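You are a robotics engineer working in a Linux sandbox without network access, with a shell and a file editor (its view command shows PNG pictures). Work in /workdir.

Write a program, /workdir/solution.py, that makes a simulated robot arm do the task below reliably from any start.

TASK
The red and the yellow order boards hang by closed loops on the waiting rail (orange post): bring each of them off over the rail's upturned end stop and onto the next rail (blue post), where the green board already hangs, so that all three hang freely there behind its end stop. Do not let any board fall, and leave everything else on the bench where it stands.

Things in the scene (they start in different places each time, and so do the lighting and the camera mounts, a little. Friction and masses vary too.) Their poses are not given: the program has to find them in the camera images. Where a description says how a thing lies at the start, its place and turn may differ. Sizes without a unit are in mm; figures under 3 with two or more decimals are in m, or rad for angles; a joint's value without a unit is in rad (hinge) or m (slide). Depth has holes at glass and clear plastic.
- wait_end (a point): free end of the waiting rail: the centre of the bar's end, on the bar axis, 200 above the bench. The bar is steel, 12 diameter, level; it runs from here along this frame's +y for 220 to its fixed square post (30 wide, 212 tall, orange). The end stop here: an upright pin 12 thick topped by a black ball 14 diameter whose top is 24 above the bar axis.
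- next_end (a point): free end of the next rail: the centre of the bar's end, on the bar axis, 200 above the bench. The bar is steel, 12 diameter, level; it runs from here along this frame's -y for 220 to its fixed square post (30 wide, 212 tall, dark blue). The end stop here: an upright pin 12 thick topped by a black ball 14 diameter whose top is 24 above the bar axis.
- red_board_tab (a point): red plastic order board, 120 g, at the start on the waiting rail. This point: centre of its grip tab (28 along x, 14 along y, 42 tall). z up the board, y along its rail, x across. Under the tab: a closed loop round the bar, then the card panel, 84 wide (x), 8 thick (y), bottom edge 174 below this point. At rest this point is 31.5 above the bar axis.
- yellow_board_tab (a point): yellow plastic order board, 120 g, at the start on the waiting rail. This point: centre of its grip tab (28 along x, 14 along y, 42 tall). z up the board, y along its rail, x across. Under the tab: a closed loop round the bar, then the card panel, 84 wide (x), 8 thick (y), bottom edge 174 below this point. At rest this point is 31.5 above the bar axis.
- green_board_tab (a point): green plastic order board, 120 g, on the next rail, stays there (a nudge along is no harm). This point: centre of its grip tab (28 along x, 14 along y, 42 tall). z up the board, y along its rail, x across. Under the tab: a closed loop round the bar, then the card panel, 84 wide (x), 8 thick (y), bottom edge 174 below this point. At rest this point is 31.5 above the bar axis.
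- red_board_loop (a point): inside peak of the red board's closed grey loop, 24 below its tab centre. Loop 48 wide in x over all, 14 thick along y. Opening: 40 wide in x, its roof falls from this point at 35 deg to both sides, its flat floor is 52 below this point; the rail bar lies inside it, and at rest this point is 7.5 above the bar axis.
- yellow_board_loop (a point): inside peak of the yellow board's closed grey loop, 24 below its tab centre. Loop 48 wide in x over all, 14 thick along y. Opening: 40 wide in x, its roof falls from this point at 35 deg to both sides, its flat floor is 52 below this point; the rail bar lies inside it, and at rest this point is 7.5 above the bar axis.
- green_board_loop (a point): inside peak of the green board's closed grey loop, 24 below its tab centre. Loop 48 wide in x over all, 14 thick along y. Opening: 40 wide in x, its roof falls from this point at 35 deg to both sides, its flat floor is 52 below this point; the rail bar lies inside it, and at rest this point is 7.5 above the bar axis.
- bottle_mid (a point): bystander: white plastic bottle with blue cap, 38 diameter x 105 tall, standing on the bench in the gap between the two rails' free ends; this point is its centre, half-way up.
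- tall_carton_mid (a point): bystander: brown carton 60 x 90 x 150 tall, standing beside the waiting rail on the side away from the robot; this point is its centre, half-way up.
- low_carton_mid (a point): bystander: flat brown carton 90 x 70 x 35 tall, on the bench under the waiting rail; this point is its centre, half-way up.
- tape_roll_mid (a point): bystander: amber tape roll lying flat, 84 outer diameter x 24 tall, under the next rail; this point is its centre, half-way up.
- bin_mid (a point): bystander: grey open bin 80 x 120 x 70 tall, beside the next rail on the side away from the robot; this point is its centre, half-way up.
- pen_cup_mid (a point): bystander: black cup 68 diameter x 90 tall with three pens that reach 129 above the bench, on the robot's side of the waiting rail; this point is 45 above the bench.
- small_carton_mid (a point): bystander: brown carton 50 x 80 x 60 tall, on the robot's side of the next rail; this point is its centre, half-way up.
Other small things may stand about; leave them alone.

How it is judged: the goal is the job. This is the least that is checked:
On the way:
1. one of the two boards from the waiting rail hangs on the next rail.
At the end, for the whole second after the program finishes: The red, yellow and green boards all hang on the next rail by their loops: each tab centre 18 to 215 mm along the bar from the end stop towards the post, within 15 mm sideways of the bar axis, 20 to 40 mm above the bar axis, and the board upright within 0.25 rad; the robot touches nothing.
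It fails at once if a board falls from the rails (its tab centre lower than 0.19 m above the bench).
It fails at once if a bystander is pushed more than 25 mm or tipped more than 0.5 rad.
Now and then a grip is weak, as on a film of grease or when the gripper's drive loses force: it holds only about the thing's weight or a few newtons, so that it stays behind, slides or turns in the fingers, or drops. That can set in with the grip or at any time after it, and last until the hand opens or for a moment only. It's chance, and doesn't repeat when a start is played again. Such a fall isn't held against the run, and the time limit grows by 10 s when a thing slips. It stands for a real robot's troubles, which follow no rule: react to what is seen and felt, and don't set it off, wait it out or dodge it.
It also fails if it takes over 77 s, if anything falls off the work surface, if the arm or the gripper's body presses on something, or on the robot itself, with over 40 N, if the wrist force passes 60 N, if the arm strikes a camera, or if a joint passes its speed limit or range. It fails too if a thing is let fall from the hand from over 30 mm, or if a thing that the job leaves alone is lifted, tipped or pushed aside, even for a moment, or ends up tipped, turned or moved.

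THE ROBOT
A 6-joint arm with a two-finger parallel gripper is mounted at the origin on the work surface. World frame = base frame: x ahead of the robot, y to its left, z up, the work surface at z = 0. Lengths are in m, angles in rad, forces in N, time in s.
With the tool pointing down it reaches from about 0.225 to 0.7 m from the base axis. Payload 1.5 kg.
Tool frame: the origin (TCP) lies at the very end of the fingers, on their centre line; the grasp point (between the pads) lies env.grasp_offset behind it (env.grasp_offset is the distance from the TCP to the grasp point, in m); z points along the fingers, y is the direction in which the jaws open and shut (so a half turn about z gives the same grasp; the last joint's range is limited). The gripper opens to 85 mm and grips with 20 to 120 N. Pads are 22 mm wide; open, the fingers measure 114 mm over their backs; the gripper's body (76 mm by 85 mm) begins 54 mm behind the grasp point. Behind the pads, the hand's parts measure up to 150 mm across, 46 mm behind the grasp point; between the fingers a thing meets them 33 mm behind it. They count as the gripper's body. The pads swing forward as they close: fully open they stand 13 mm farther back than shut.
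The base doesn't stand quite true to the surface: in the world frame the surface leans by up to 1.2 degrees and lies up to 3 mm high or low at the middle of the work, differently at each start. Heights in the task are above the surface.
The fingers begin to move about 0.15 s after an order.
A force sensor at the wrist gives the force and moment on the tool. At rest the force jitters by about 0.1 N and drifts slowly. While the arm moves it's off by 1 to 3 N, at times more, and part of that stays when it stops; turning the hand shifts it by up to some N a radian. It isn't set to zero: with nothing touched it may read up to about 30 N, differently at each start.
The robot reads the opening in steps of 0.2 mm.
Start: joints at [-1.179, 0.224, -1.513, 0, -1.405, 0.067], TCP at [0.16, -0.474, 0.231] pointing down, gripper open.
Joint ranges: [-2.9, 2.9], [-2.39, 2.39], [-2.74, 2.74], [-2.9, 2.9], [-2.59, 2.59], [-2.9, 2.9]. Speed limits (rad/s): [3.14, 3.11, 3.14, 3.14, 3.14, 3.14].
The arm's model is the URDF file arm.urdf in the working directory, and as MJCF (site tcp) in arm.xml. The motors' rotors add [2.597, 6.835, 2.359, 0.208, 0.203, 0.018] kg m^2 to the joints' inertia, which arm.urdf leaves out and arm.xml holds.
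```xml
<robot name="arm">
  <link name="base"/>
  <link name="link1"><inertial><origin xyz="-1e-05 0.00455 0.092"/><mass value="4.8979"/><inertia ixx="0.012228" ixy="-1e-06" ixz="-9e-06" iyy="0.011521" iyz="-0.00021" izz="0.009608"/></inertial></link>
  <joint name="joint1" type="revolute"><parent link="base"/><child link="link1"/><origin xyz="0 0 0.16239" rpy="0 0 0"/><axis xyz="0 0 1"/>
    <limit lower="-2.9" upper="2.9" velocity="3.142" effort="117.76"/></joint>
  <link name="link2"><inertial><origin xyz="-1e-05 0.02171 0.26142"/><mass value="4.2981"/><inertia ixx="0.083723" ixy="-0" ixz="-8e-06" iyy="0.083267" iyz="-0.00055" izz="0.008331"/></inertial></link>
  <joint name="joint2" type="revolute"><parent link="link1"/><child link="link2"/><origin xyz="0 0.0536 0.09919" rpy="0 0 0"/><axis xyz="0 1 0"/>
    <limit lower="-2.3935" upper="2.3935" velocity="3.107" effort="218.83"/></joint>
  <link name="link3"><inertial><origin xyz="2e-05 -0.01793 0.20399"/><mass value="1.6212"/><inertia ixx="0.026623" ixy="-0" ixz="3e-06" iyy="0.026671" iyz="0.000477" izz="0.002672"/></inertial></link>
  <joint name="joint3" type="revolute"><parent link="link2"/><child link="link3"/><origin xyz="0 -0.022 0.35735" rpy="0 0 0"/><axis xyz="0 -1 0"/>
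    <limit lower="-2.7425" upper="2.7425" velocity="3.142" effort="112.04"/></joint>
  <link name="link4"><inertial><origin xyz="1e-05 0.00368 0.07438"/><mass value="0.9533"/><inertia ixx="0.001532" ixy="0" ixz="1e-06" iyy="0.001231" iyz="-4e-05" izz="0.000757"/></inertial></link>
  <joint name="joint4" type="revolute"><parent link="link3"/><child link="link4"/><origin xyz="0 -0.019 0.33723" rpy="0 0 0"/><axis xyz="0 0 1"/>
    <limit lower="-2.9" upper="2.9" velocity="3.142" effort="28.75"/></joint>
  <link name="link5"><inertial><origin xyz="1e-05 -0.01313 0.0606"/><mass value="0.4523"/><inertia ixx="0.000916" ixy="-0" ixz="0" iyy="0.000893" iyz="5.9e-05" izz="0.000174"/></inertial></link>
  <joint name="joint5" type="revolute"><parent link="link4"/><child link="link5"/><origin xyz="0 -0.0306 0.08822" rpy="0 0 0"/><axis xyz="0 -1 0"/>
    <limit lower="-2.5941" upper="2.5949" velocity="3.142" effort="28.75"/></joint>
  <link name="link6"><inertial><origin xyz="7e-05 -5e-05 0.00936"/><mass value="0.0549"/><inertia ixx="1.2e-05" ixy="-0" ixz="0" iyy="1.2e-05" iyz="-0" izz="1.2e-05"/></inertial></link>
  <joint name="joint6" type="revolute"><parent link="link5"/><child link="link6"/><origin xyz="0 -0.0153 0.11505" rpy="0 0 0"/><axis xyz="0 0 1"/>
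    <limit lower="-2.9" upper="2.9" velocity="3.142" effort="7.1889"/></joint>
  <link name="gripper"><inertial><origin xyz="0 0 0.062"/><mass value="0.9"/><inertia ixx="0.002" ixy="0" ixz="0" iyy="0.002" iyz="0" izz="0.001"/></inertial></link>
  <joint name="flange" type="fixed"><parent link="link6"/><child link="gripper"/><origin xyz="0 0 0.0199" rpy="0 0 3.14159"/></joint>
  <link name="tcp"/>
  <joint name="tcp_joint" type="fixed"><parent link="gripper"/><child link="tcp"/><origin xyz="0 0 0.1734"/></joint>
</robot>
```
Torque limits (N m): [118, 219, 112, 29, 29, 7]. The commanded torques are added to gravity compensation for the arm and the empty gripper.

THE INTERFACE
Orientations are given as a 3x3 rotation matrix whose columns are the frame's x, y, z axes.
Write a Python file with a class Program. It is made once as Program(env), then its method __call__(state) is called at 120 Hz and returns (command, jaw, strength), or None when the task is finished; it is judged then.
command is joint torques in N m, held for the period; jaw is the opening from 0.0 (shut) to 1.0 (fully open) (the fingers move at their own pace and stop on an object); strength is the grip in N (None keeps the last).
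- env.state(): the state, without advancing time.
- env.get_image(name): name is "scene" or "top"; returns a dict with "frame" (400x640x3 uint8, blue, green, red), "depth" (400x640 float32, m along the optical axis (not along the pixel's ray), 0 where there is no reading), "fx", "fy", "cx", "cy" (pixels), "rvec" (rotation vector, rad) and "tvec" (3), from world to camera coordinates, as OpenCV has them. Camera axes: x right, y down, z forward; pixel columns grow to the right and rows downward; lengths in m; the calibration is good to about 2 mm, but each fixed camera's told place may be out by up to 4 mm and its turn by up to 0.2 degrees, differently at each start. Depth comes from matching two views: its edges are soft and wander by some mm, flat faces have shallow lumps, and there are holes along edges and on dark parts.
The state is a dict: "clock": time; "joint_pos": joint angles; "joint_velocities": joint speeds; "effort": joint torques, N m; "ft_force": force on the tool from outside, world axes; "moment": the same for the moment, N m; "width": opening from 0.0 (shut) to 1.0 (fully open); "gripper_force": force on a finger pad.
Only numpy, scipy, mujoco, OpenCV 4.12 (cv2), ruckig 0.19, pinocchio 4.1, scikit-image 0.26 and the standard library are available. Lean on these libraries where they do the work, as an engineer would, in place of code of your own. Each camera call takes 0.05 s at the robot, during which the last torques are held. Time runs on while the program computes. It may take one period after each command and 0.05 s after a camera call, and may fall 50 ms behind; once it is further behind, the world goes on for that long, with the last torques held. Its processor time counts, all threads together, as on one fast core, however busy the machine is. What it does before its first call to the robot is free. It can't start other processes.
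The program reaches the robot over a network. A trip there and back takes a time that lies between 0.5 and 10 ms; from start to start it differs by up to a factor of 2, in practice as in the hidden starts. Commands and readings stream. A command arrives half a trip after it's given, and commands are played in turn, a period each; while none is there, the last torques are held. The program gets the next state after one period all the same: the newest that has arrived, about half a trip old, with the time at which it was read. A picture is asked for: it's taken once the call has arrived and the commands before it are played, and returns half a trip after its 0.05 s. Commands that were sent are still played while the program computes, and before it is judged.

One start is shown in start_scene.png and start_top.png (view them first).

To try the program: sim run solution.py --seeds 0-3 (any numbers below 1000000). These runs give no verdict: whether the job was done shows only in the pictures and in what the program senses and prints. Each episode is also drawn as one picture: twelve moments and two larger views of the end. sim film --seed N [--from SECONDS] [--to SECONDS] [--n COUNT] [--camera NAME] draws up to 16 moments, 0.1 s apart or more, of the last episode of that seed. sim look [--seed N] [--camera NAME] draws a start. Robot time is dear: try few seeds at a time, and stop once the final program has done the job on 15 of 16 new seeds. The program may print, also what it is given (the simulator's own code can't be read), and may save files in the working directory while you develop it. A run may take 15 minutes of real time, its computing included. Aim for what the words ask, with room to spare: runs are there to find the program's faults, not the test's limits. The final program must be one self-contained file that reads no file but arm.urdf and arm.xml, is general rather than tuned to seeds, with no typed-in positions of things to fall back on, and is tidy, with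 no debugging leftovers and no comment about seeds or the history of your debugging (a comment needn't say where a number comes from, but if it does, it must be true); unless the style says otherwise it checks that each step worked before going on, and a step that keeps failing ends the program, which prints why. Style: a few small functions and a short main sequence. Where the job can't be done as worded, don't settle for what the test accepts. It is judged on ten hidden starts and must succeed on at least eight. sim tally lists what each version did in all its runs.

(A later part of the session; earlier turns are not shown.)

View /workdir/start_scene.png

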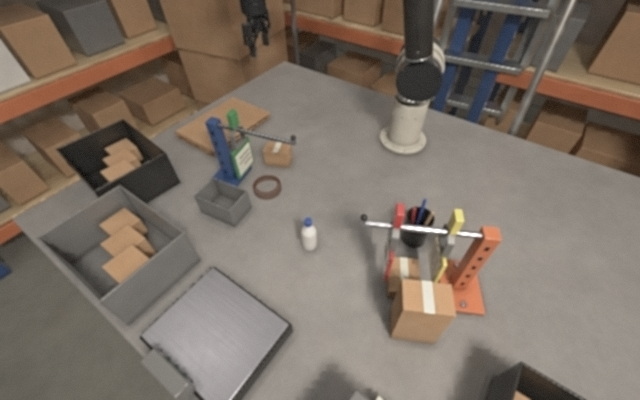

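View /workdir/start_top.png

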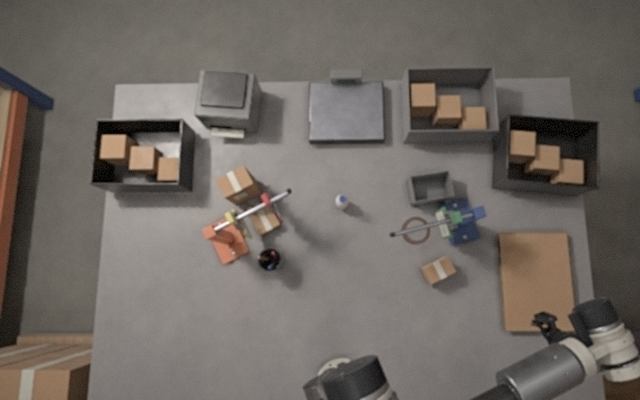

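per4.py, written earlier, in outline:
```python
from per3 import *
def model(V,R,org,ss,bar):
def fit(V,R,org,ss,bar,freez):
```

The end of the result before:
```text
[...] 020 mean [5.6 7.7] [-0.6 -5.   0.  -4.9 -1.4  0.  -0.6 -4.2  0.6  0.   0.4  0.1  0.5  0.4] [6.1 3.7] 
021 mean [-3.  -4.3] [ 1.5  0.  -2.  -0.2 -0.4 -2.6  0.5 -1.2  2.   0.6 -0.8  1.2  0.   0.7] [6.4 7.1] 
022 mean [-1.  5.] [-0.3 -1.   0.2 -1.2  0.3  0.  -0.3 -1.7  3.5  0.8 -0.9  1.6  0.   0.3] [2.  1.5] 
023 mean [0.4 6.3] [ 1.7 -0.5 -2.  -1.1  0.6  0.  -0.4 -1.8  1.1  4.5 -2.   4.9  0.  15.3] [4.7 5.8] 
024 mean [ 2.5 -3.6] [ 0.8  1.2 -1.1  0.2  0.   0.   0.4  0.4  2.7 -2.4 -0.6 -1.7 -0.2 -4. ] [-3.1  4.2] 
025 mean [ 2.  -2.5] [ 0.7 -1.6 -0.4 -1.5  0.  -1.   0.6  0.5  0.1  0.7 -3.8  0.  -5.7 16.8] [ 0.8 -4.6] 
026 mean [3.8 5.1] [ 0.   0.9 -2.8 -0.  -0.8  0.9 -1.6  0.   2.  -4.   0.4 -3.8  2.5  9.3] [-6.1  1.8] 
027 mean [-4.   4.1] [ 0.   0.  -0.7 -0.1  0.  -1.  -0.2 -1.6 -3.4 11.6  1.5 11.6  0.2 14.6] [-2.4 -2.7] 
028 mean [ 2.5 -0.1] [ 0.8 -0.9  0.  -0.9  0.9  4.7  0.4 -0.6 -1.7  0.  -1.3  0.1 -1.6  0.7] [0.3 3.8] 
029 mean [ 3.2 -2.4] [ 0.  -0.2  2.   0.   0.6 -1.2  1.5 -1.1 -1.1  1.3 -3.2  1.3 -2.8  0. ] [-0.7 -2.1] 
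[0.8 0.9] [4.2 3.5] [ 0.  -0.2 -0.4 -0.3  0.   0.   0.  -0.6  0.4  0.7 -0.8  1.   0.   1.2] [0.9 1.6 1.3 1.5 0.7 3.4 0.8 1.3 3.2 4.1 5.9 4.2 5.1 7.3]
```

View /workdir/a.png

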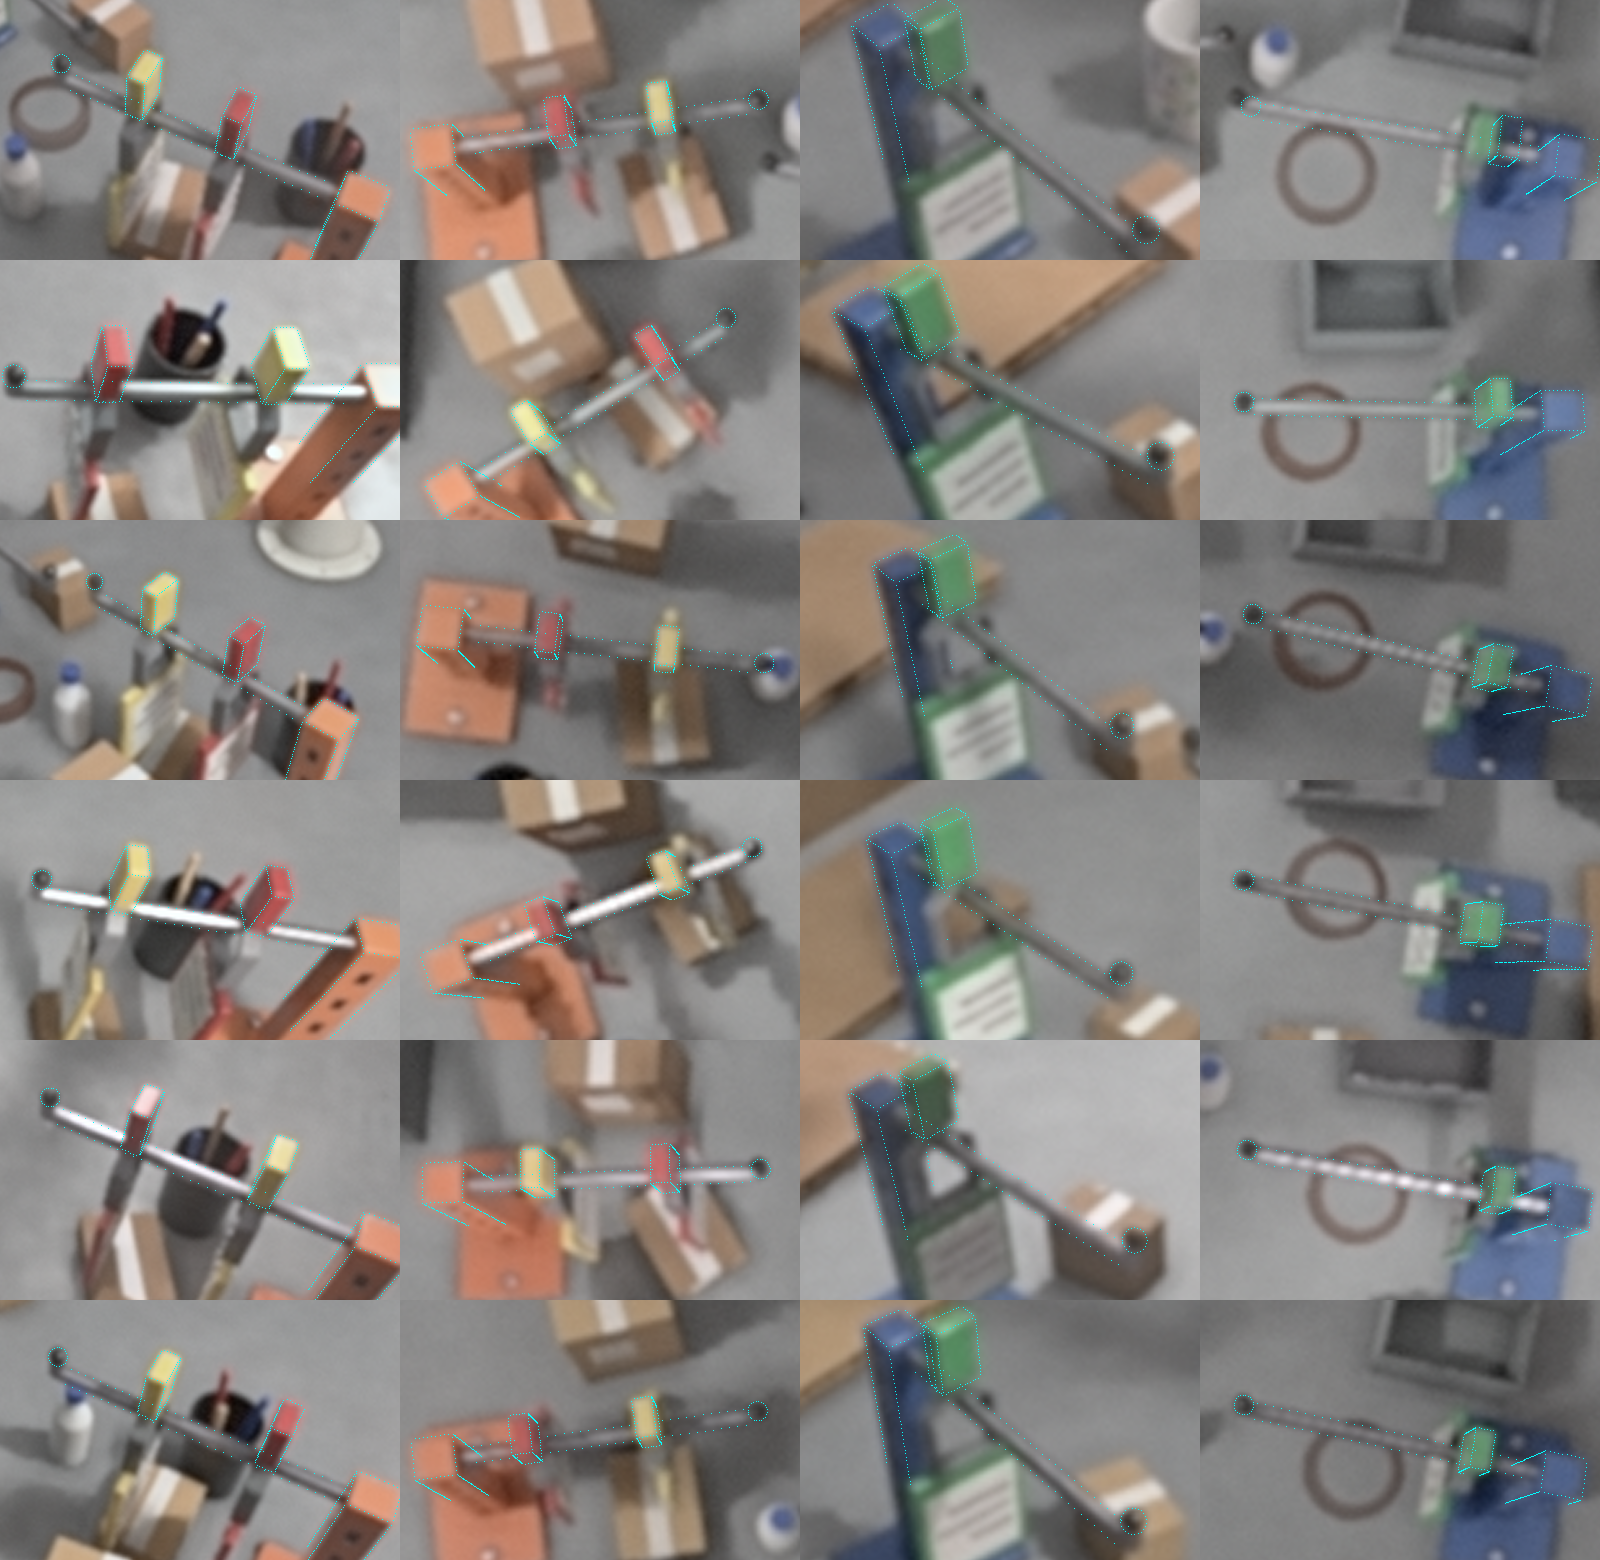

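```bash
cd /workdir; cat > per5.py <<'E'
from per4 import *
T=[];T2=[];G=[]
for f in sorted(glob.glob('data/s*.pkl')):
    d=pickle.load(open(f,'rb')); S,Tp=[View([d[k] for k in d if k[0]==n]) for n in ('scene','top')]
    grads(S); F=[]
    for col,tabs in (('orange',('red','yellow')),('blue',('green',))):
        p,u=rail(S,col); p,u=barline(S,p,u); b,_=ball(S,p+.232*u)
        R=Rz(np.arctan2(-u[1],-u[0])-np.pi/2); org=np.array([*b,0])
        Q=fit(S,R,org,[(tab(S,c)-b)@-u for c in tabs],1,0)[0]; u=(Q[1]-Q[0])/.235
        F.append((Q[0],Rz(np.arctan2(u[1],u[0])-np.pi/2)[:2,:2],(Q[2:]-Q[0])@u))
    mid=(F[0][0]+F[1][0])/2; H=S.P[...,2]
    m=S.ok&S.col('blue',.15)&(H>.07)&(H<.115)&(abs(S.P[...,1]-mid[1])<np.linalg.norm(F[0][0]-F[1][0])/2+.03)
    try: b=S.at(.098)[biggest(m)].mean(0)
    except: b=np.zeros(2)
    (a,Ra,sa),(n,Rn,sn)=F
    print(f[6:9],'wait',a*1e3,'yaw',np.degrees(np.array([np.arctan2(Ra[1,0],Ra[0,0]),np.arctan2(-Rn[1,0],-Rn[0,0])])),'tabs',sa*1e3,sn*1e3,'next in wait',(n-a)@Ra*1e3,'bottle in wait',(b-a)@Ra*1e3,'in next',(b-n)@Rn*1e3,np.array([m.sum()]))
    c=S.px([*b,.06]);k=6; M=np.array([[k,0,80-k*c[0]],[0,k,130-k*c[1]]]); im=cv2.warpAffine(S.fr.clip(0,255).astype(np.uint8),M,(160,260),flags=cv2.INTER_CUBIC)
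    t=np.linspace(0,6.28,30)
    for r,z in((.019,0),(.019,.075),(.010,.105),(.010,.089)):
        for q in S.px(np.c_[b[0]+r*np.cos(t),b[1]+r*np.sin(t),z+0*t])@M[:,:2].T+M[:,2]: cv2.circle(im,tuple(np.round(q).astype(int).tolist()),0,(0,0,255))
    T.append(im)
    for (a,Ra,sa) in F:
        # rectified face of the board
        s=sa.max() if len(sa)>1 else sa[0]
        if len(sa)>1: continue
        x,z=np.meshgrid(np.arange(-.06,.06,.0004),np.arange(.03,-.19,-.0004)); P=np.dstack([a[0]+Ra[0,0]*x+Ra[0,1]*(s-.005),a[1]+Ra[1,0]*x+Ra[1,1]*(s-.005),z+.2315])
        uv=S.px(P).astype(np.float32); im=cv2.remap(S.fr,uv[...,0],uv[...,1],cv2.INTER_CUBIC).clip(0,255).astype(np.uint8)
        for zz in (21,-21,-76,-80,-90,-174): cv2.line(im,(0,int((30-zz)*2.5)),(300,int((30-zz)*2.5)),(0,0,255))
        for xx in (-42,-24,24,42): cv2.line(im,(int(150+xx*2.5),0),(int(150+xx*2.5),600),(0,0,255))
        T2.append(im)
cv2.imwrite('a.png',np.vstack([np.hstack(T[10*i:10*i+10]) for i in range(3)]+[np.pad(np.hstack(T2[:5]),((0,0),(0,100),(0,0)))]))
E
python per5.py
```

View /workdir/a.png

```text
000 wait [568.2  18.6] yaw [  7.7 -11.4] tabs [139.8  69. ] [177.7] next in wait [-45.1  -0.8] bottle in wait [ 14.2 -41.1] in next [-69.2  18.6] [66]
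001 wait [627.5 165.1] yaw [31.7 -3.1] tabs [ 56.9 157.5] [178.3] next in wait [-226.9 -196.9] bottle in wait [-208.5  -62.8] in next [  61.4 -120.7] [70]
002 wait [446.3 -41.3] yaw [ -5.5 -13.3] tabs [153.6  70.7] [175.2] next in wait [ 17.6 -37.4] bottle in wait [ 13.3 -19. ] in next [  6.7 -17.6] [54]
003 wait [475.8 196.8] yaw [22.7 -9.7] tabs [149.6  57.4] [167.8] next in wait [-199.1 -299.6] bottle in wait [  46.  -233.9] in next [-171.6 -186.9] [66]
004 wait [520.2 148.7] yaw [ 3.6 -9.5] tabs [ 67.9 157.6] [179.4] next in wait [ -77.2 -191.3] bottle in wait [   0.7 -171.6] in next [-71.5 -36.9] [42]
005 wait [532.9  62.9] yaw [  8.  -13.2] tabs [164.7  78. ] [168.9] next in wait [-69.1 -86.9] bottle in wait [-61.3  -4.4] in next [ 22.6 -79.8] [34]
006 wait [524.5  26.8] yaw [13.8 -7.8] tabs [154.7  57.6] [171.9] next in wait [  22.5 -106.3] bottle in wait [66.6 -6.4] in next [  -4.1 -109.1] [61]
007 wait [546.7 114.7] yaw [16.8  9.1] tabs [ 65.7 145.2] [168.8] next in wait [-158.5 -207.6] bottle in wait [-111.8  -54.1] in next [ -25.7 -158.4] [62]
008 wait [487.2 -39.2] yaw [-4.  -3.2] tabs [136.3  69.9] [162.8] next in wait [  14.2 -114.7] bottle in wait [-488.8    5.3] in next [ 501.3 -126.8] [0]
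009 wait [534.8 121.1] yaw [-5.7 -2.5] tabs [ 57.8 150.5] [179.3] next in wait [ -54.2 -113.9] bottle in wait [ -7. -84.] in next [-48.9 -27.2] [58]
010 wait [580.2 -19.9] yaw [17.6  0.1] tabs [152.5  60.3] [170.6] next in wait [-72.5 -81. ] bottle in wait [-547.   194.5] in next [ 535.4 -119.8] [0]
011 wait [409.3 137.7] yaw [-17.9 -11. ] tabs [ 69.  140.3] [168.2] next in wait [ 111.8 -224.8] bottle in wait [ 138.7 -115.7] in next [ -39.8 -105.1] [46]
012 wait [538.2 137. ] yaw [  0.6 -10.7] tabs [ 77.1 138.5] [176.7] next in wait [ -22.2 -271.4] bottle in wait [  80.8 -162. ] in next [ -79.7 -127.4] [67]
013 wait [549.  210.4] yaw [ 25.5 -15.1] tabs [ 77.9 145.3] [165.9] next in wait [-244.1 -233.3] bottle in wait [ -70.3 -192.3] in next [-105.4 -144. ] [63]
014 wait [566.2  96.1] yaw [10.5  6.1] tabs [ 69.8 154.5] [160.2] next in wait [ -36.7 -165.2] bottle in wait [   2.8 -100.8] in next [-34.4 -67.3] [61]
015 wait [468.1  37.3] yaw [-21.5  -4.7] tabs [ 78.  163.3] [171.7] next in wait [  65.9 -135.7] bottle in wait [ 85.2 -43.7] in next [-45.1 -82.5] [48]
016 wait [567.3 -13. ] yaw [6.6 3.7] tabs [145.6  64.6] [183.2] next in wait [-103.4  -69.9] bottle in wait [-562.    78.2] in next [ 465.4 -124.9] [0]
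017 wait [514.5  99.8] yaw [-22.4   0.3] tabs [ 57.8 164.9] [184.4] next in wait [  52.4 -181.4] bottle in wait [ 27.9 -77.6] in next [ -17.5 -105.2] [61]
018 wait [561.8  68.1] yaw [ 3.6 -1.1] tabs [155.4  74.1] [161.9] next in wait [   1.5 -134.2] bottle in wait [-74.8 -69.7] in next [ 81.3 -58. ] [50]
019 wait [497.8 151. ] yaw [-25.9   1.9] tabs [ 76.5 151.5] [173.7] next in wait [ 114.2 -182.5] bottle in wait [   9.4 -115.2] in next [  61.2 -108.6] [57]
020 wait [529.4  30.5] yaw [14.  -9.5] tabs [166.   58.6] [166.7] next in wait [-106.8 -118.3] bottle in wait [ 15. -26.] in next [ -74.7 -133.2] [13]
021 wait [581.7 111.5] yaw [  3.5 -11.2] tabs [136.9  70.7] [160.8] next in wait [ -57.  -230.6] bottle in wait [  5.6 -87.2] in next [ -24.  -154.7] [72]
022 wait [500.8 100.3] yaw [-16.2 -14.4] tabs [136.8  73.8] [182.] next in wait [  73.6 -191.3] bottle in wait [ 64.8 -71.9] in next [   5.1 -119.6] [66]
023 wait [580.3  99.7] yaw [ 9.6 -8.7] tabs [ 67.  145.3] [170.3] next in wait [-103.8 -193.2] bottle in wait [ -12.6 -127.7] in next [-66.1 -90.8] [59]
024 wait [545.7 178.8] yaw [ 25.8 -12.1] tabs [130.5  74.4] [174.5] next in wait [-163.6 -262.7] bottle in wait [-101.2 -122. ] in next [  37.5 -149.3] [51]
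025 wait [540.9  -8.7] yaw [-3.9  8.2] tabs [158.2  61.3] [175.5] next in wait [-41.1 -20. ] bottle in wait [ 12.8 -34.3] in next [-49.7  25.3] [54]
026 wait [501.6 195.5] yaw [17.  -9.7] tabs [ 59.4 148.2] [174.6] next in wait [ -71.1 -263.1] bottle in wait [   1.6 -211.6] in next [-41.8 -78.6] [64]
027 wait [531.5 163.3] yaw [11.1 -0.4] tabs [ 70.4 155.1] [179.5] next in wait [ -94.9 -163.9] bottle in wait [ -11.  -116.9] in next [-72.8 -62.8] [70]
028 wait [492.5  25.3] yaw [-4.3 13. ] tabs [ 74.  133.3] [168.4] next in wait [ -60.3 -121.6] bottle in wait [-45.1 -31.7] in next [-41.3 -81.3] [56]
029 wait [544.2  -8. ] yaw [ 6.1 -3.7] tabs [ 60.7 161.6] [183.5] next in wait [-69.3 -27.4] bottle in wait [-46.8 -27. ] in next [-22.1  -4.2] [51]
```

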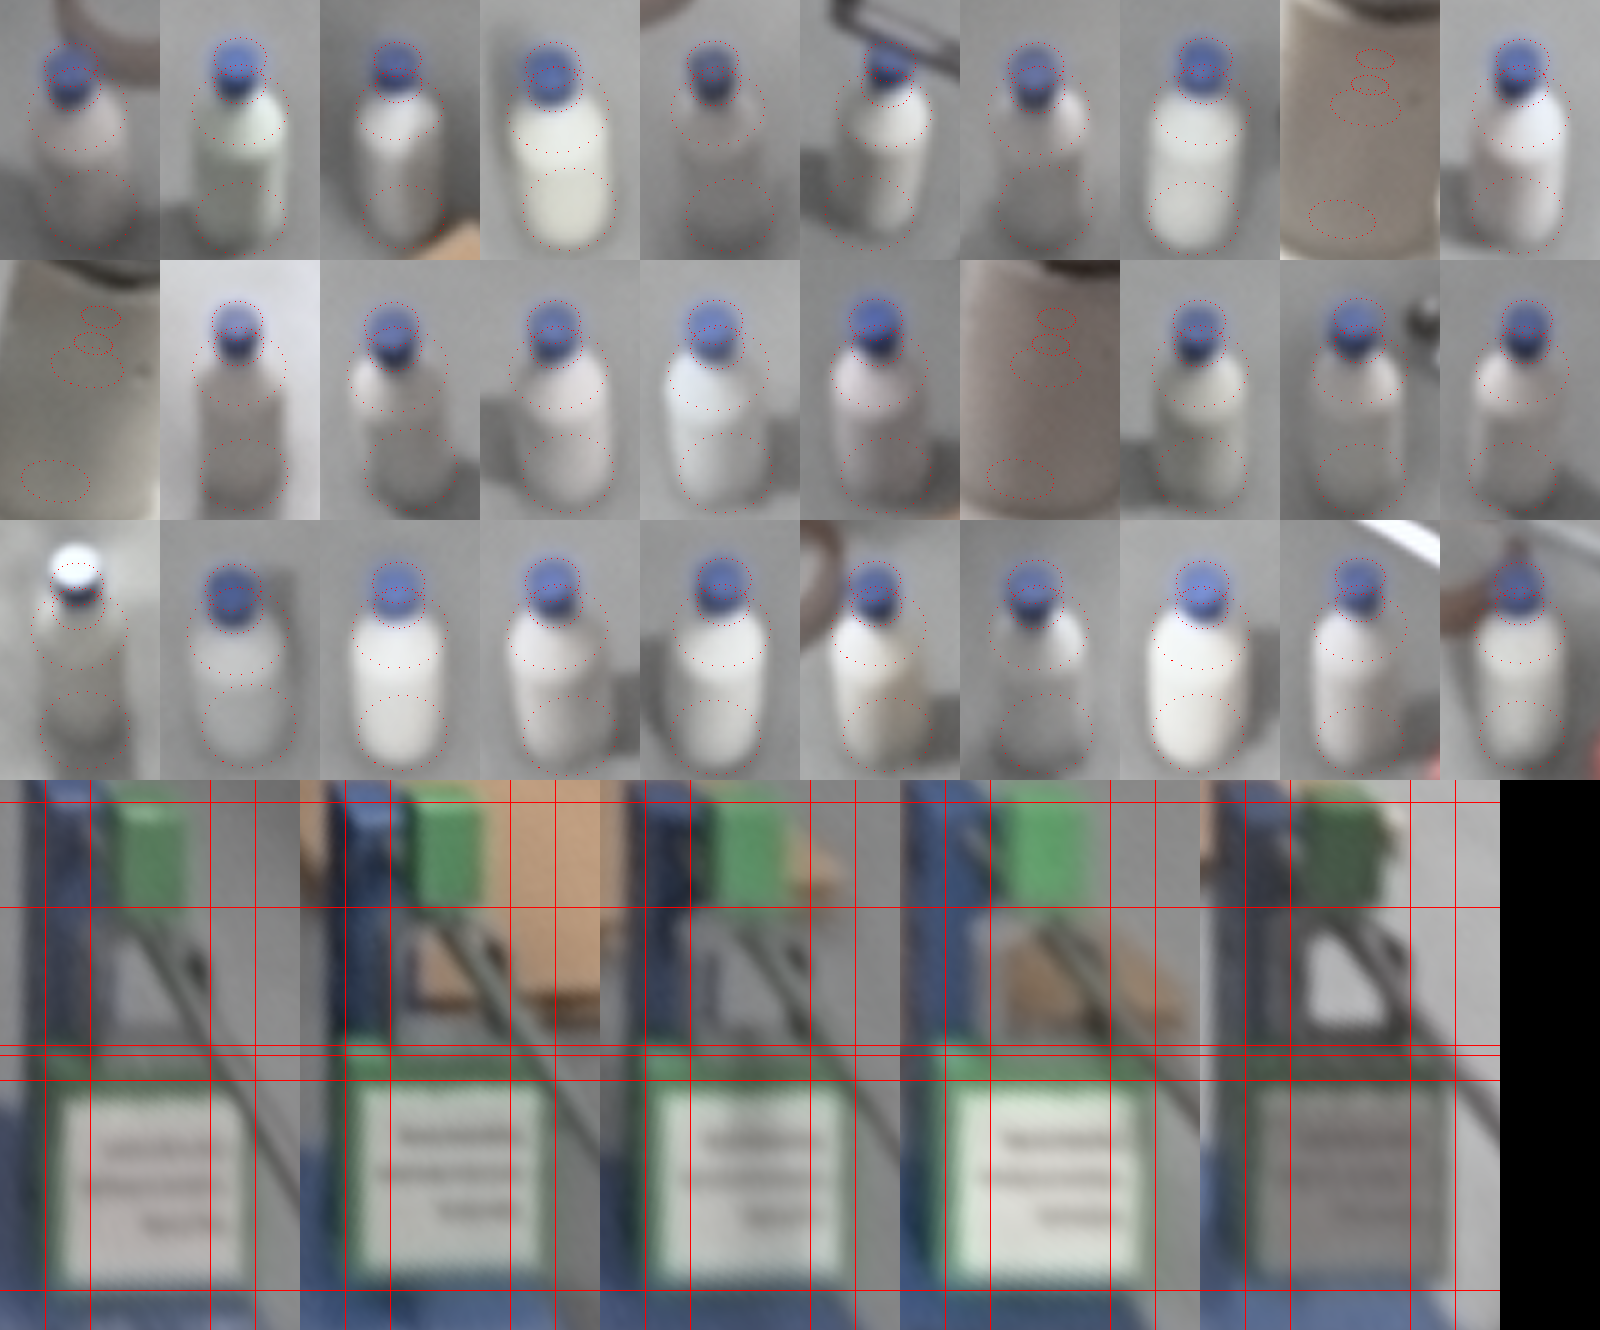

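```bash
cd /workdir; cat > dyn.py <<'E'
import numpy as np, pinocchio as pin, pickle
class Program:
    def __init__(s, env):
        s.m=pin.buildModelFromUrdf('arm.urdf'); s.m.armature[:]=[2.597,6.835,2.359,.208,.203,.018]; s.d=s.m.createData()
        s.env=env; s.st=env.state(); s.g=s.run(); s.log=[]; s.I=np.zeros(6)
    def __call__(s,st):
        s.st=st; return next(s.g,None)
    def tick(s,q,v,a):
        st=s.st; e=q-st['joint_pos']; w=np.array([16,16,16,18,18,22.]); s.I+=e/120
        M=pin.crba(s.m,s.d,st['joint_pos']); M=np.triu(M)+np.triu(M,1).T
        ff=M@a+pin.nonLinearEffects(s.m,s.d,q,v)-pin.computeGeneralizedGravity(s.m,s.d,q)
        fb=M@(w*w*e+1.7*w*(v-st['joint_velocities'])+w**3/5*s.I)
        s.log.append(np.r_[st['clock'],q,v,e,fb,st['ft_force'],st['joint_velocities'],np.diag(M)])
        return ff+fb,1.,None
    def run(s):
        q=s.st['joint_pos'].copy(); z=np.zeros(6)
        for dq,T in (([.5,.15,.25,.5,.4,.8],1.5),([-.1,-.05,-.1,-.5,-.4,-.8],1.5),([.02,.02,.02,.04,.04,.04],1.)):
            dq=np.array(dq)
            for t in np.arange(1,T*120+1)/(T*120):
                yield s.tick(q+dq*(10*t**3-15*t**4+6*t**5),dq*(30*t**2-60*t**3+30*t**4)/T,dq*(60*t-180*t**2+120*t**3)/T**2)
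            q=q+dq
            for k in range(60): c=s.tick(q,z,z); yield c
        a=s.st['joint_pos']
        for k in range(180): yield c
        print('drift, last torque held 1.5 s',(s.st['joint_pos']-a)*1e3)
        a=s.st['joint_pos']
        for k in range(120): yield z,1.,None
        print('drift, zero torque 1 s',(s.st['joint_pos']-a)*1e3)
        np.save('/workdir/data/dyn%d.npy'%abs(s.log[0][25]*100),s.log)
E
sim run dyn.py --seeds 0-1; python - <<'E'
import numpy as np,glob
np.set_printoptions(suppress=True,linewidth=220,precision=2)
for f in glob.glob('data/dyn*'):
    L=np.load(f); print(f,L[0,-6:])
    for r in L[::20]: print('%.2f'%r[0],'v',r[7:13],'e',r[13:19]*1e3,'fb',r[19:25],r[25:28]-L[0,25:28])
E
```

```text
seed 0: ran (9.31 s)
  peaks (forces smoothed over 0.04 s; joint_speed as a share of its limit): {'wrist_N': 1.25, 'joint_speed': 0.33}
  printed:
    drift, last torque held 1.5 s [ 7.08041619e-03  4.96102647e-03  7.39261247e+00 -5.58338392e-04
      1.84513560e-03 -2.14805307e-03]
    drift, zero torque 1 s [-0.00417848 -0.00092074  0.06839206  0.00092984 -0.0008514  -0.00112842]
seed 1: ran (9.31 s)
  peaks (forces smoothed over 0.04 s; joint_speed as a share of its limit): {'wrist_N': 1.25, 'joint_speed': 0.33}
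  printed:
    drift, last torque held 1.5 s [-2.90762919e-03  7.26829282e-03  1.05694219e+01  2.08219344e-03
     -5.57012593e-03  5.36643863e-03]
    drift, zero torque 1 s [ 1.75333751e-03 -2.60634146e-03  1.03972963e-01  9.88793242e-04
      4.80236870e-03  2.61594431e-05]
seed 0 drawn, picture: /workdir/pics/film_32_0.png
seed 1 drawn, picture: /workdir/pics/film_32_1.png
2 run
data/dyn833.npy [3.39 8.21 2.94 0.25 0.24 0.02]
0.00 v [0. 0. 0. 0. 0. 0.] e [0. 0. 0. 0. 0. 0.] fb [-0.    0.06  0.07  0.    0.01  0.  ] [0. 0. 0.]
0.17 v [0.11 0.03 0.05 0.11 0.08 0.17] e [ 4.52  1.98  3.31  6.65  5.29 10.58] fb [ 7.98 10.59  6.45  1.65  1.29  0.24] [-0.73  0.14  0.61]
0.33 v [0.31 0.09 0.15 0.31 0.25 0.5 ] e [ 5.33  5.43  8.47 11.96 15.37 40.15] fb [ 7.65 15.1   8.35  1.67  2.01  0.61] [-1.87  0.91  0.48]
0.50 v [0.5  0.15 0.25 0.5  0.4  0.8 ] e [ 3.63  3.83  5.62  7.29 10.22 30.87] fb [ 8.27 14.79  8.04  1.73  2.02  0.71] [-0.87 -0.12  0.63]
0.67 v [0.61 0.18 0.31 0.61 0.49 0.98] e [ 2.18  2.1   2.83  3.63  5.48 16.77] fb [ 8.66 15.2   8.12  1.8   2.09  0.75] [-0.16  0.51  0.92]
0.83 v [0.61 0.18 0.3  0.61 0.49 0.97] e [1.06 1.07 1.19 1.58 2.83 6.14] fb [ 8.65 15.22  8.18  1.79  2.1   0.74] [-1.49 -1.56  0.45]
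1.00 v [0.49 0.15 0.24 0.49 0.39 0.78] e [ 0.13  0.38  0.24  0.19  1.11 -2.25] fb [ 8.18 14.63  8.05  1.7   2.03  0.67] [ 1.7   0.21 -0.58]
1.17 v [0.29 0.09 0.14 0.29 0.23 0.46] e [-0.67 -0.12 -0.36 -0.9  -0.47 -9.04] fb [ 7.3  14.01  7.67  1.57  1.9   0.57] [ 2.12 -0.06  0.06]
1.33 v [0.09 0.03 0.04 0.09 0.07 0.14] e [ -1.22  -0.5   -0.68  -1.65  -1.68 -12.95] fb [ 6.5  13.33  7.36  1.43  1.76  0.47] [0.42 0.26 0.81]
1.50 v [0. 0. 0. 0. 0. 0.] e [ -1.26  -0.59  -0.68  -1.67  -2.01 -12.55] fb [ 6.   12.6   7.2   1.35  1.69  0.39] [ 0.63 -0.34  0.79]
1.67 v [0. 0. 0. 0. 0. 0.] e [ -1.27  -0.59  -0.69  -1.67  -2.01 -12.55] fb [ 5.35 12.03  6.91  1.25  1.6   0.3 ] [ 0.97 -0.27  0.82]
1.83 v [0. 0. 0. 0. 0. 0.] e [ -1.27  -0.58  -0.68  -1.67  -2.01 -12.55] fb [ 4.67 11.57  6.61  1.15  1.51  0.22] [ 0.82 -0.37  0.65]
2.00 v [-0. -0. -0. -0. -0. -0.] e [ -1.27  -0.59  -0.69  -1.67  -2.01 -12.55] fb [ 4.   11.1   6.39  1.05  1.41  0.13] [ 0.84 -0.46  1.04]
2.17 v [-0.02 -0.01 -0.02 -0.11 -0.08 -0.17] e [ -2.59  -1.25  -2.01  -8.29  -7.31 -23.13] fb [-0.67  7.26  3.15 -0.54  0.21 -0.19] [ 0.74 -0.26  0.8 ]
2.33 v [-0.06 -0.03 -0.06 -0.31 -0.25 -0.5 ] e [ -7.96  -4.66  -8.84 -22.54 -29.36 -52.  ] fb [-7.77 -5.05 -6.96 -1.81 -2.34 -0.63] [2.06 1.38 1.15]
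2.50 v [-0.1  -0.05 -0.1  -0.5  -0.4  -0.8 ] e [ -6.34  -9.33 -13.68 -14.31 -22.32 -36.45] fb [ -6.43 -16.26  -8.3   -1.74  -2.12  -0.71] [ 0.32 -0.22  0.09]
2.67 v [-0.12 -0.06 -0.12 -0.61 -0.49 -0.98] e [ -3.09  -6.28  -8.28  -6.63 -10.23 -18.07] fb [ -6.31 -13.84  -7.46  -1.79  -2.1   -0.75] [ 0.44  0.19 -0.29]
2.83 v [-0.12 -0.06 -0.12 -0.61 -0.49 -0.97] e [-1.18 -2.77 -3.68 -2.51 -3.23 -6.09] fb [ -6.33 -13.21  -7.44  -1.8   -2.08  -0.74] [ 0.16  1.36 -0.22]
3.00 v [-0.1  -0.05 -0.1  -0.49 -0.39 -0.78] e [-0.32 -0.86 -1.36 -0.26  0.16  2.38] fb [ -6.31 -13.19  -7.36  -1.72  -2.    -0.67] [-1.82 -2.19  0.46]
3.17 v [-0.06 -0.03 -0.06 -0.29 -0.23 -0.46] e [ 0.01 -0.04 -0.37  1.29  1.87  9.04] fb [ -6.11 -12.88  -7.32  -1.58  -1.86  -0.57] [-1.87  0.   -1.06]
3.33 v [-0.02 -0.01 -0.02 -0.09 -0.07 -0.14] e [ 0.15  0.24  0.06  2.2   2.64 12.91] fb [ -6.   -12.65  -7.22  -1.44  -1.73  -0.47] [-1.08 -0.25 -0.58]
3.50 v [0. 0. 0. 0. 0. 0.] e [ 0.16  0.25  0.18  2.25  2.54 12.52] fb [ -5.9  -12.58  -7.17  -1.35  -1.63  -0.39] [-1.12  0.31 -0.17]
3.67 v [0. 0. 0. 0. 0. 0.] e [ 0.16  0.25  0.17  2.25  2.54 12.52] fb [ -5.7  -12.09  -7.17  -1.24  -1.51  -0.3 ] [-1.14  0.16 -0.29]
3.83 v [0. 0. 0. 0. 0. 0.] e [ 0.16  0.25  0.17  2.25  2.54 12.52] fb [ -5.68 -11.9   -7.03  -1.13  -1.38  -0.22] [-1.41  0.03 -0.14]
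4.00 v [0. 0. 0. 0. 0. 0.] e [ 0.16  0.25  0.17  2.25  2.54 12.52] fb [ -5.53 -11.74  -6.96  -1.02  -1.26  -0.13] [-1.46  0.32 -0.34]
4.17 v [0.01 0.01 0.01 0.03 0.03 0.03] e [ 0.97  1.06  0.98  3.87  4.16 14.14] fb [-3.21 -6.87 -5.52 -0.48 -0.76 -0.01] [-1.45  0.13 -0.23]
4.33 v [0.03 0.03 0.03 0.06 0.06 0.06] e [ 4.61  4.7   4.62 11.14 11.44 21.42] fb [ 3.47  7.15 -1.23  0.93  0.56  0.19] [-1.29  0.18 -0.12]
4.50 v [0.04 0.04 0.04 0.07 0.07 0.07] e [ 8.32  8.82 10.48 17.24 22.51 33.15] fb [ 6.9  15.35  6.27  1.58  2.12  0.5 ] [-1.36  0.09 -0.16]
4.67 v [0.03 0.03 0.03 0.06 0.06 0.06] e [ 5.17  6.1  12.59  9.59 14.23 23.16] fb [ 6.01 13.19  7.98  1.42  1.76  0.48] [-0.98 -0.76 -1.01]
4.83 v [0.01 0.01 0.01 0.02 0.02 0.02] e [2.17 2.76 6.83 3.37 5.29 6.28] fb [ 5.78 12.61  7.03  1.38  1.68  0.45] [-0.79 -0.02 -0.48]
5.00 v [0. 0. 0. 0. 0. 0.] e [ 0.7   0.91  2.68  0.64  1.19 -1.03] fb [ 5.78 12.52  7.03  1.37  1.66  0.43] [-0.99 -0.02 -0.22]
5.17 v [0. 0. 0. 0. 0. 0.] e [ 0.15  0.17  0.8  -0.13 -0.03 -1.92] fb [ 5.83 12.58  7.01  1.37  1.67  0.42] [-1.41 -0.61 -0.37]
5.33 v [0. 0. 0. 0. 0. 0.] e [-0.02 -0.01  0.2  -0.18 -0.17 -1.92] fb [ 5.87 12.79  7.09  1.36  1.67  0.41] [-1.16 -0.09 -0.06]
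data/dyn245.npy [3.39 8.21 2.94 0.25 0.24 0.02]
0.00 v [0. 0. 0. 0. 0. 0.] e [0. 0. 0. 0. 0. 0.] fb [ 0.04 -0.02  0.06  0.   -0.   -0.  ] [0. 0. 0.]
0.17 v [0.11 0.03 0.05 0.11 0.08 0.17] e [ 4.54  1.98  3.31  6.64  5.3  10.59] fb [ 8.   10.65  6.47  1.65  1.29  0.24] [-0.77  0.98  0.88]
0.33 v [0.31 0.09 0.15 0.31 0.25 0.5 ] e [ 5.35  5.45  8.47 11.93 15.36 40.15] fb [ 7.65 15.1   8.38  1.66  2.01  0.61] [-2.03 -0.82  0.98]
0.50 v [0.5  0.15 0.25 0.5  0.4  0.8 ] e [ 3.61  3.82  5.62  7.27 10.22 30.86] fb [ 8.3  14.63  8.09  1.73  2.03  0.71] [-1.22  1.76  1.29]
0.67 v [0.61 0.18 0.31 0.61 0.49 0.98] e [ 2.2   2.1   2.82  3.64  5.47 16.77] fb [ 8.82 15.17  8.14  1.79  2.08  0.75] [-2.04 -0.24 -1.83]
0.83 v [0.61 0.18 0.3  0.61 0.49 0.97] e [1.07 1.06 1.19 1.59 2.85 6.15] fb [ 8.7  15.04  8.28  1.79  2.1   0.74] [-2.24 -0.6   0.35]
1.00 v [0.49 0.15 0.24 0.49 0.39 0.78] e [ 0.1   0.37  0.26  0.23  1.08 -2.26] fb [ 8.17 14.54  8.06  1.71  2.03  0.67] [-0.42 -0.77  1.84]
1.17 v [0.29 0.09 0.14 0.29 0.23 0.46] e [-0.72 -0.14 -0.35 -0.84 -0.45 -9.05] fb [ 7.29 13.92  7.66  1.57  1.9   0.57] [-2.15 -0.42 -1.51]
1.33 v [0.09 0.03 0.04 0.09 0.07 0.14] e [ -1.24  -0.51  -0.67  -1.62  -1.69 -12.95] fb [ 6.44 13.11  7.45  1.43  1.77  0.47] [-0.2   0.14  0.61]
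1.50 v [0. 0. 0. 0. 0. 0.] e [ -1.25  -0.57  -0.7   -1.69  -2.01 -12.55] fb [ 5.95 12.84  7.16  1.35  1.68  0.39] [-1.59 -0.58 -0.29]
1.67 v [0. 0. 0. 0. 0. 0.] e [ -1.26  -0.57  -0.7   -1.7   -2.   -12.56] fb [ 5.33 12.15  6.95  1.25  1.6   0.3 ] [-1.42 -0.28 -0.1 ]
1.83 v [0. 0. 0. 0. 0. 0.] e [ -1.27  -0.57  -0.7   -1.69  -2.01 -12.55] fb [ 4.68 11.5   6.67  1.15  1.5   0.22] [-1.57 -0.41 -0.3 ]
2.00 v [-0. -0. -0. -0. -0. -0.] e [ -1.26  -0.57  -0.7   -1.7   -2.01 -12.55] fb [ 4.01 10.88  6.44  1.05  1.41  0.13] [-1.47 -0.36 -0.14]
2.17 v [-0.02 -0.01 -0.02 -0.11 -0.08 -0.17] e [ -2.59  -1.23  -2.03  -8.31  -7.3  -23.14] fb [-0.71  7.35  3.07 -0.55  0.2  -0.19] [-1.46 -0.19 -0.12]
2.33 v [-0.06 -0.03 -0.06 -0.31 -0.25 -0.5 ] e [ -7.95  -4.64  -8.86 -22.54 -29.34 -51.99] fb [-7.71 -4.91 -7.07 -1.81 -2.33 -0.63] [-0.36  0.05  0.63]
2.50 v [-0.1  -0.05 -0.1  -0.5  -0.4  -0.8 ] e [ -6.33  -9.35 -13.65 -14.34 -22.33 -36.46] fb [ -6.4  -16.54  -8.19  -1.74  -2.11  -0.71] [0.44 0.85 0.3 ]
2.67 v [-0.12 -0.06 -0.12 -0.61 -0.49 -0.98] e [ -3.07  -6.32  -8.27  -6.63 -10.24 -18.06] fb [ -6.25 -13.8   -7.57  -1.79  -2.1   -0.75] [-0.35  0.53  2.41]
2.83 v [-0.12 -0.06 -0.12 -0.61 -0.49 -0.97] e [-1.17 -2.8  -3.66 -2.45 -3.24 -6.09] fb [ -6.36 -13.32  -7.4   -1.79  -2.08  -0.74] [ 0.17 -0.03  0.8 ]
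3.00 v [-0.1  -0.05 -0.1  -0.49 -0.39 -0.78] e [-0.33 -0.86 -1.37 -0.2   0.15  2.38] fb [ -6.32 -13.15  -7.41  -1.72  -2.    -0.67] [-1.53 -0.12 -0.12]
3.17 v [-0.06 -0.03 -0.06 -0.29 -0.23 -0.46] e [-0.02 -0.04 -0.37  1.28  1.88  9.04] fb [ -6.23 -12.99  -7.35  -1.59  -1.87  -0.57] [-0.23  0.61  0.37]
3.33 v [-0.02 -0.01 -0.02 -0.09 -0.07 -0.14] e [ 0.13  0.23  0.06  2.18  2.65 12.89] fb [ -6.05 -12.86  -7.2   -1.45  -1.73  -0.47] [-0.34  0.71 -0.56]
3.50 v [0. 0. 0. 0. 0. 0.] e [ 0.16  0.25  0.19  2.24  2.55 12.51] fb [ -5.79 -12.42  -7.18  -1.34  -1.63  -0.39] [0.62 0.96 0.09]
3.67 v [0. 0. 0. 0. 0. 0.] e [ 0.16  0.25  0.22  2.24  2.55 12.52] fb [ -5.82 -12.29  -7.05  -1.23  -1.51  -0.3 ] [0.55 0.94 0.09]
3.83 v [0. 0. 0. 0. 0. 0.] e [ 0.15  0.25  0.21  2.24  2.55 12.51] fb [ -5.63 -11.98  -7.    -1.12  -1.39  -0.22] [0.61 0.78 0.12]
4.00 v [0. 0. 0. 0. 0. 0.] e [ 0.15  0.25  0.22  2.24  2.55 12.51] fb [ -5.52 -11.63  -6.92  -1.01  -1.26  -0.13] [0.65 0.97 0.18]
4.17 v [0.01 0.01 0.01 0.03 0.03 0.03] e [ 0.97  1.06  1.03  3.86  4.18 14.14] fb [-3.2  -6.9  -5.43 -0.48 -0.76 -0.01] [ 0.39  0.82 -0.01]
4.33 v [0.03 0.03 0.03 0.06 0.06 0.06] e [ 4.6   4.7   4.67 11.13 11.45 21.41] fb [ 3.44  6.95 -1.07  0.93  0.57  0.19] [0.69 0.94 0.08]
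4.50 v [0.04 0.04 0.04 0.07 0.07 0.07] e [ 8.38  8.81 10.52 17.21 22.51 33.14] fb [ 7.05 15.46  6.49  1.57  2.13  0.5 ] [0.26 1.11 1.05]
4.67 v [0.03 0.03 0.03 0.06 0.06 0.06] e [ 5.21  6.09 12.44  9.57 14.22 23.29] fb [ 5.97 13.15  7.94  1.41  1.76  0.48] [ 0.97  0.18 -0.61]
4.83 v [0.01 0.01 0.01 0.02 0.02 0.02] e [2.17 2.75 6.75 3.36 5.31 6.11] fb [ 5.79 12.52  7.06  1.37  1.67  0.45] [0.56 0.74 0.41]
5.00 v [0. 0. 0. 0. 0. 0.] e [ 0.69  0.91  2.64  0.63  1.16 -1.16] fb [ 5.82 12.5   7.    1.37  1.66  0.43] [0.04 0.13 0.37]
5.17 v [0. 0. 0. 0. 0. 0.] e [ 0.14  0.18  0.8  -0.13 -0.06 -1.99] fb [ 5.84 12.73  7.1   1.37  1.67  0.42] [0.27 0.79 0.26]
5.33 v [0. 0. 0. 0. 0. 0.] e [-0.01  0.01  0.18 -0.18 -0.17 -1.98] fb [ 5.88 12.62  7.08  1.37  1.67  0.41] [0.19 1.07 0.2 ]
```

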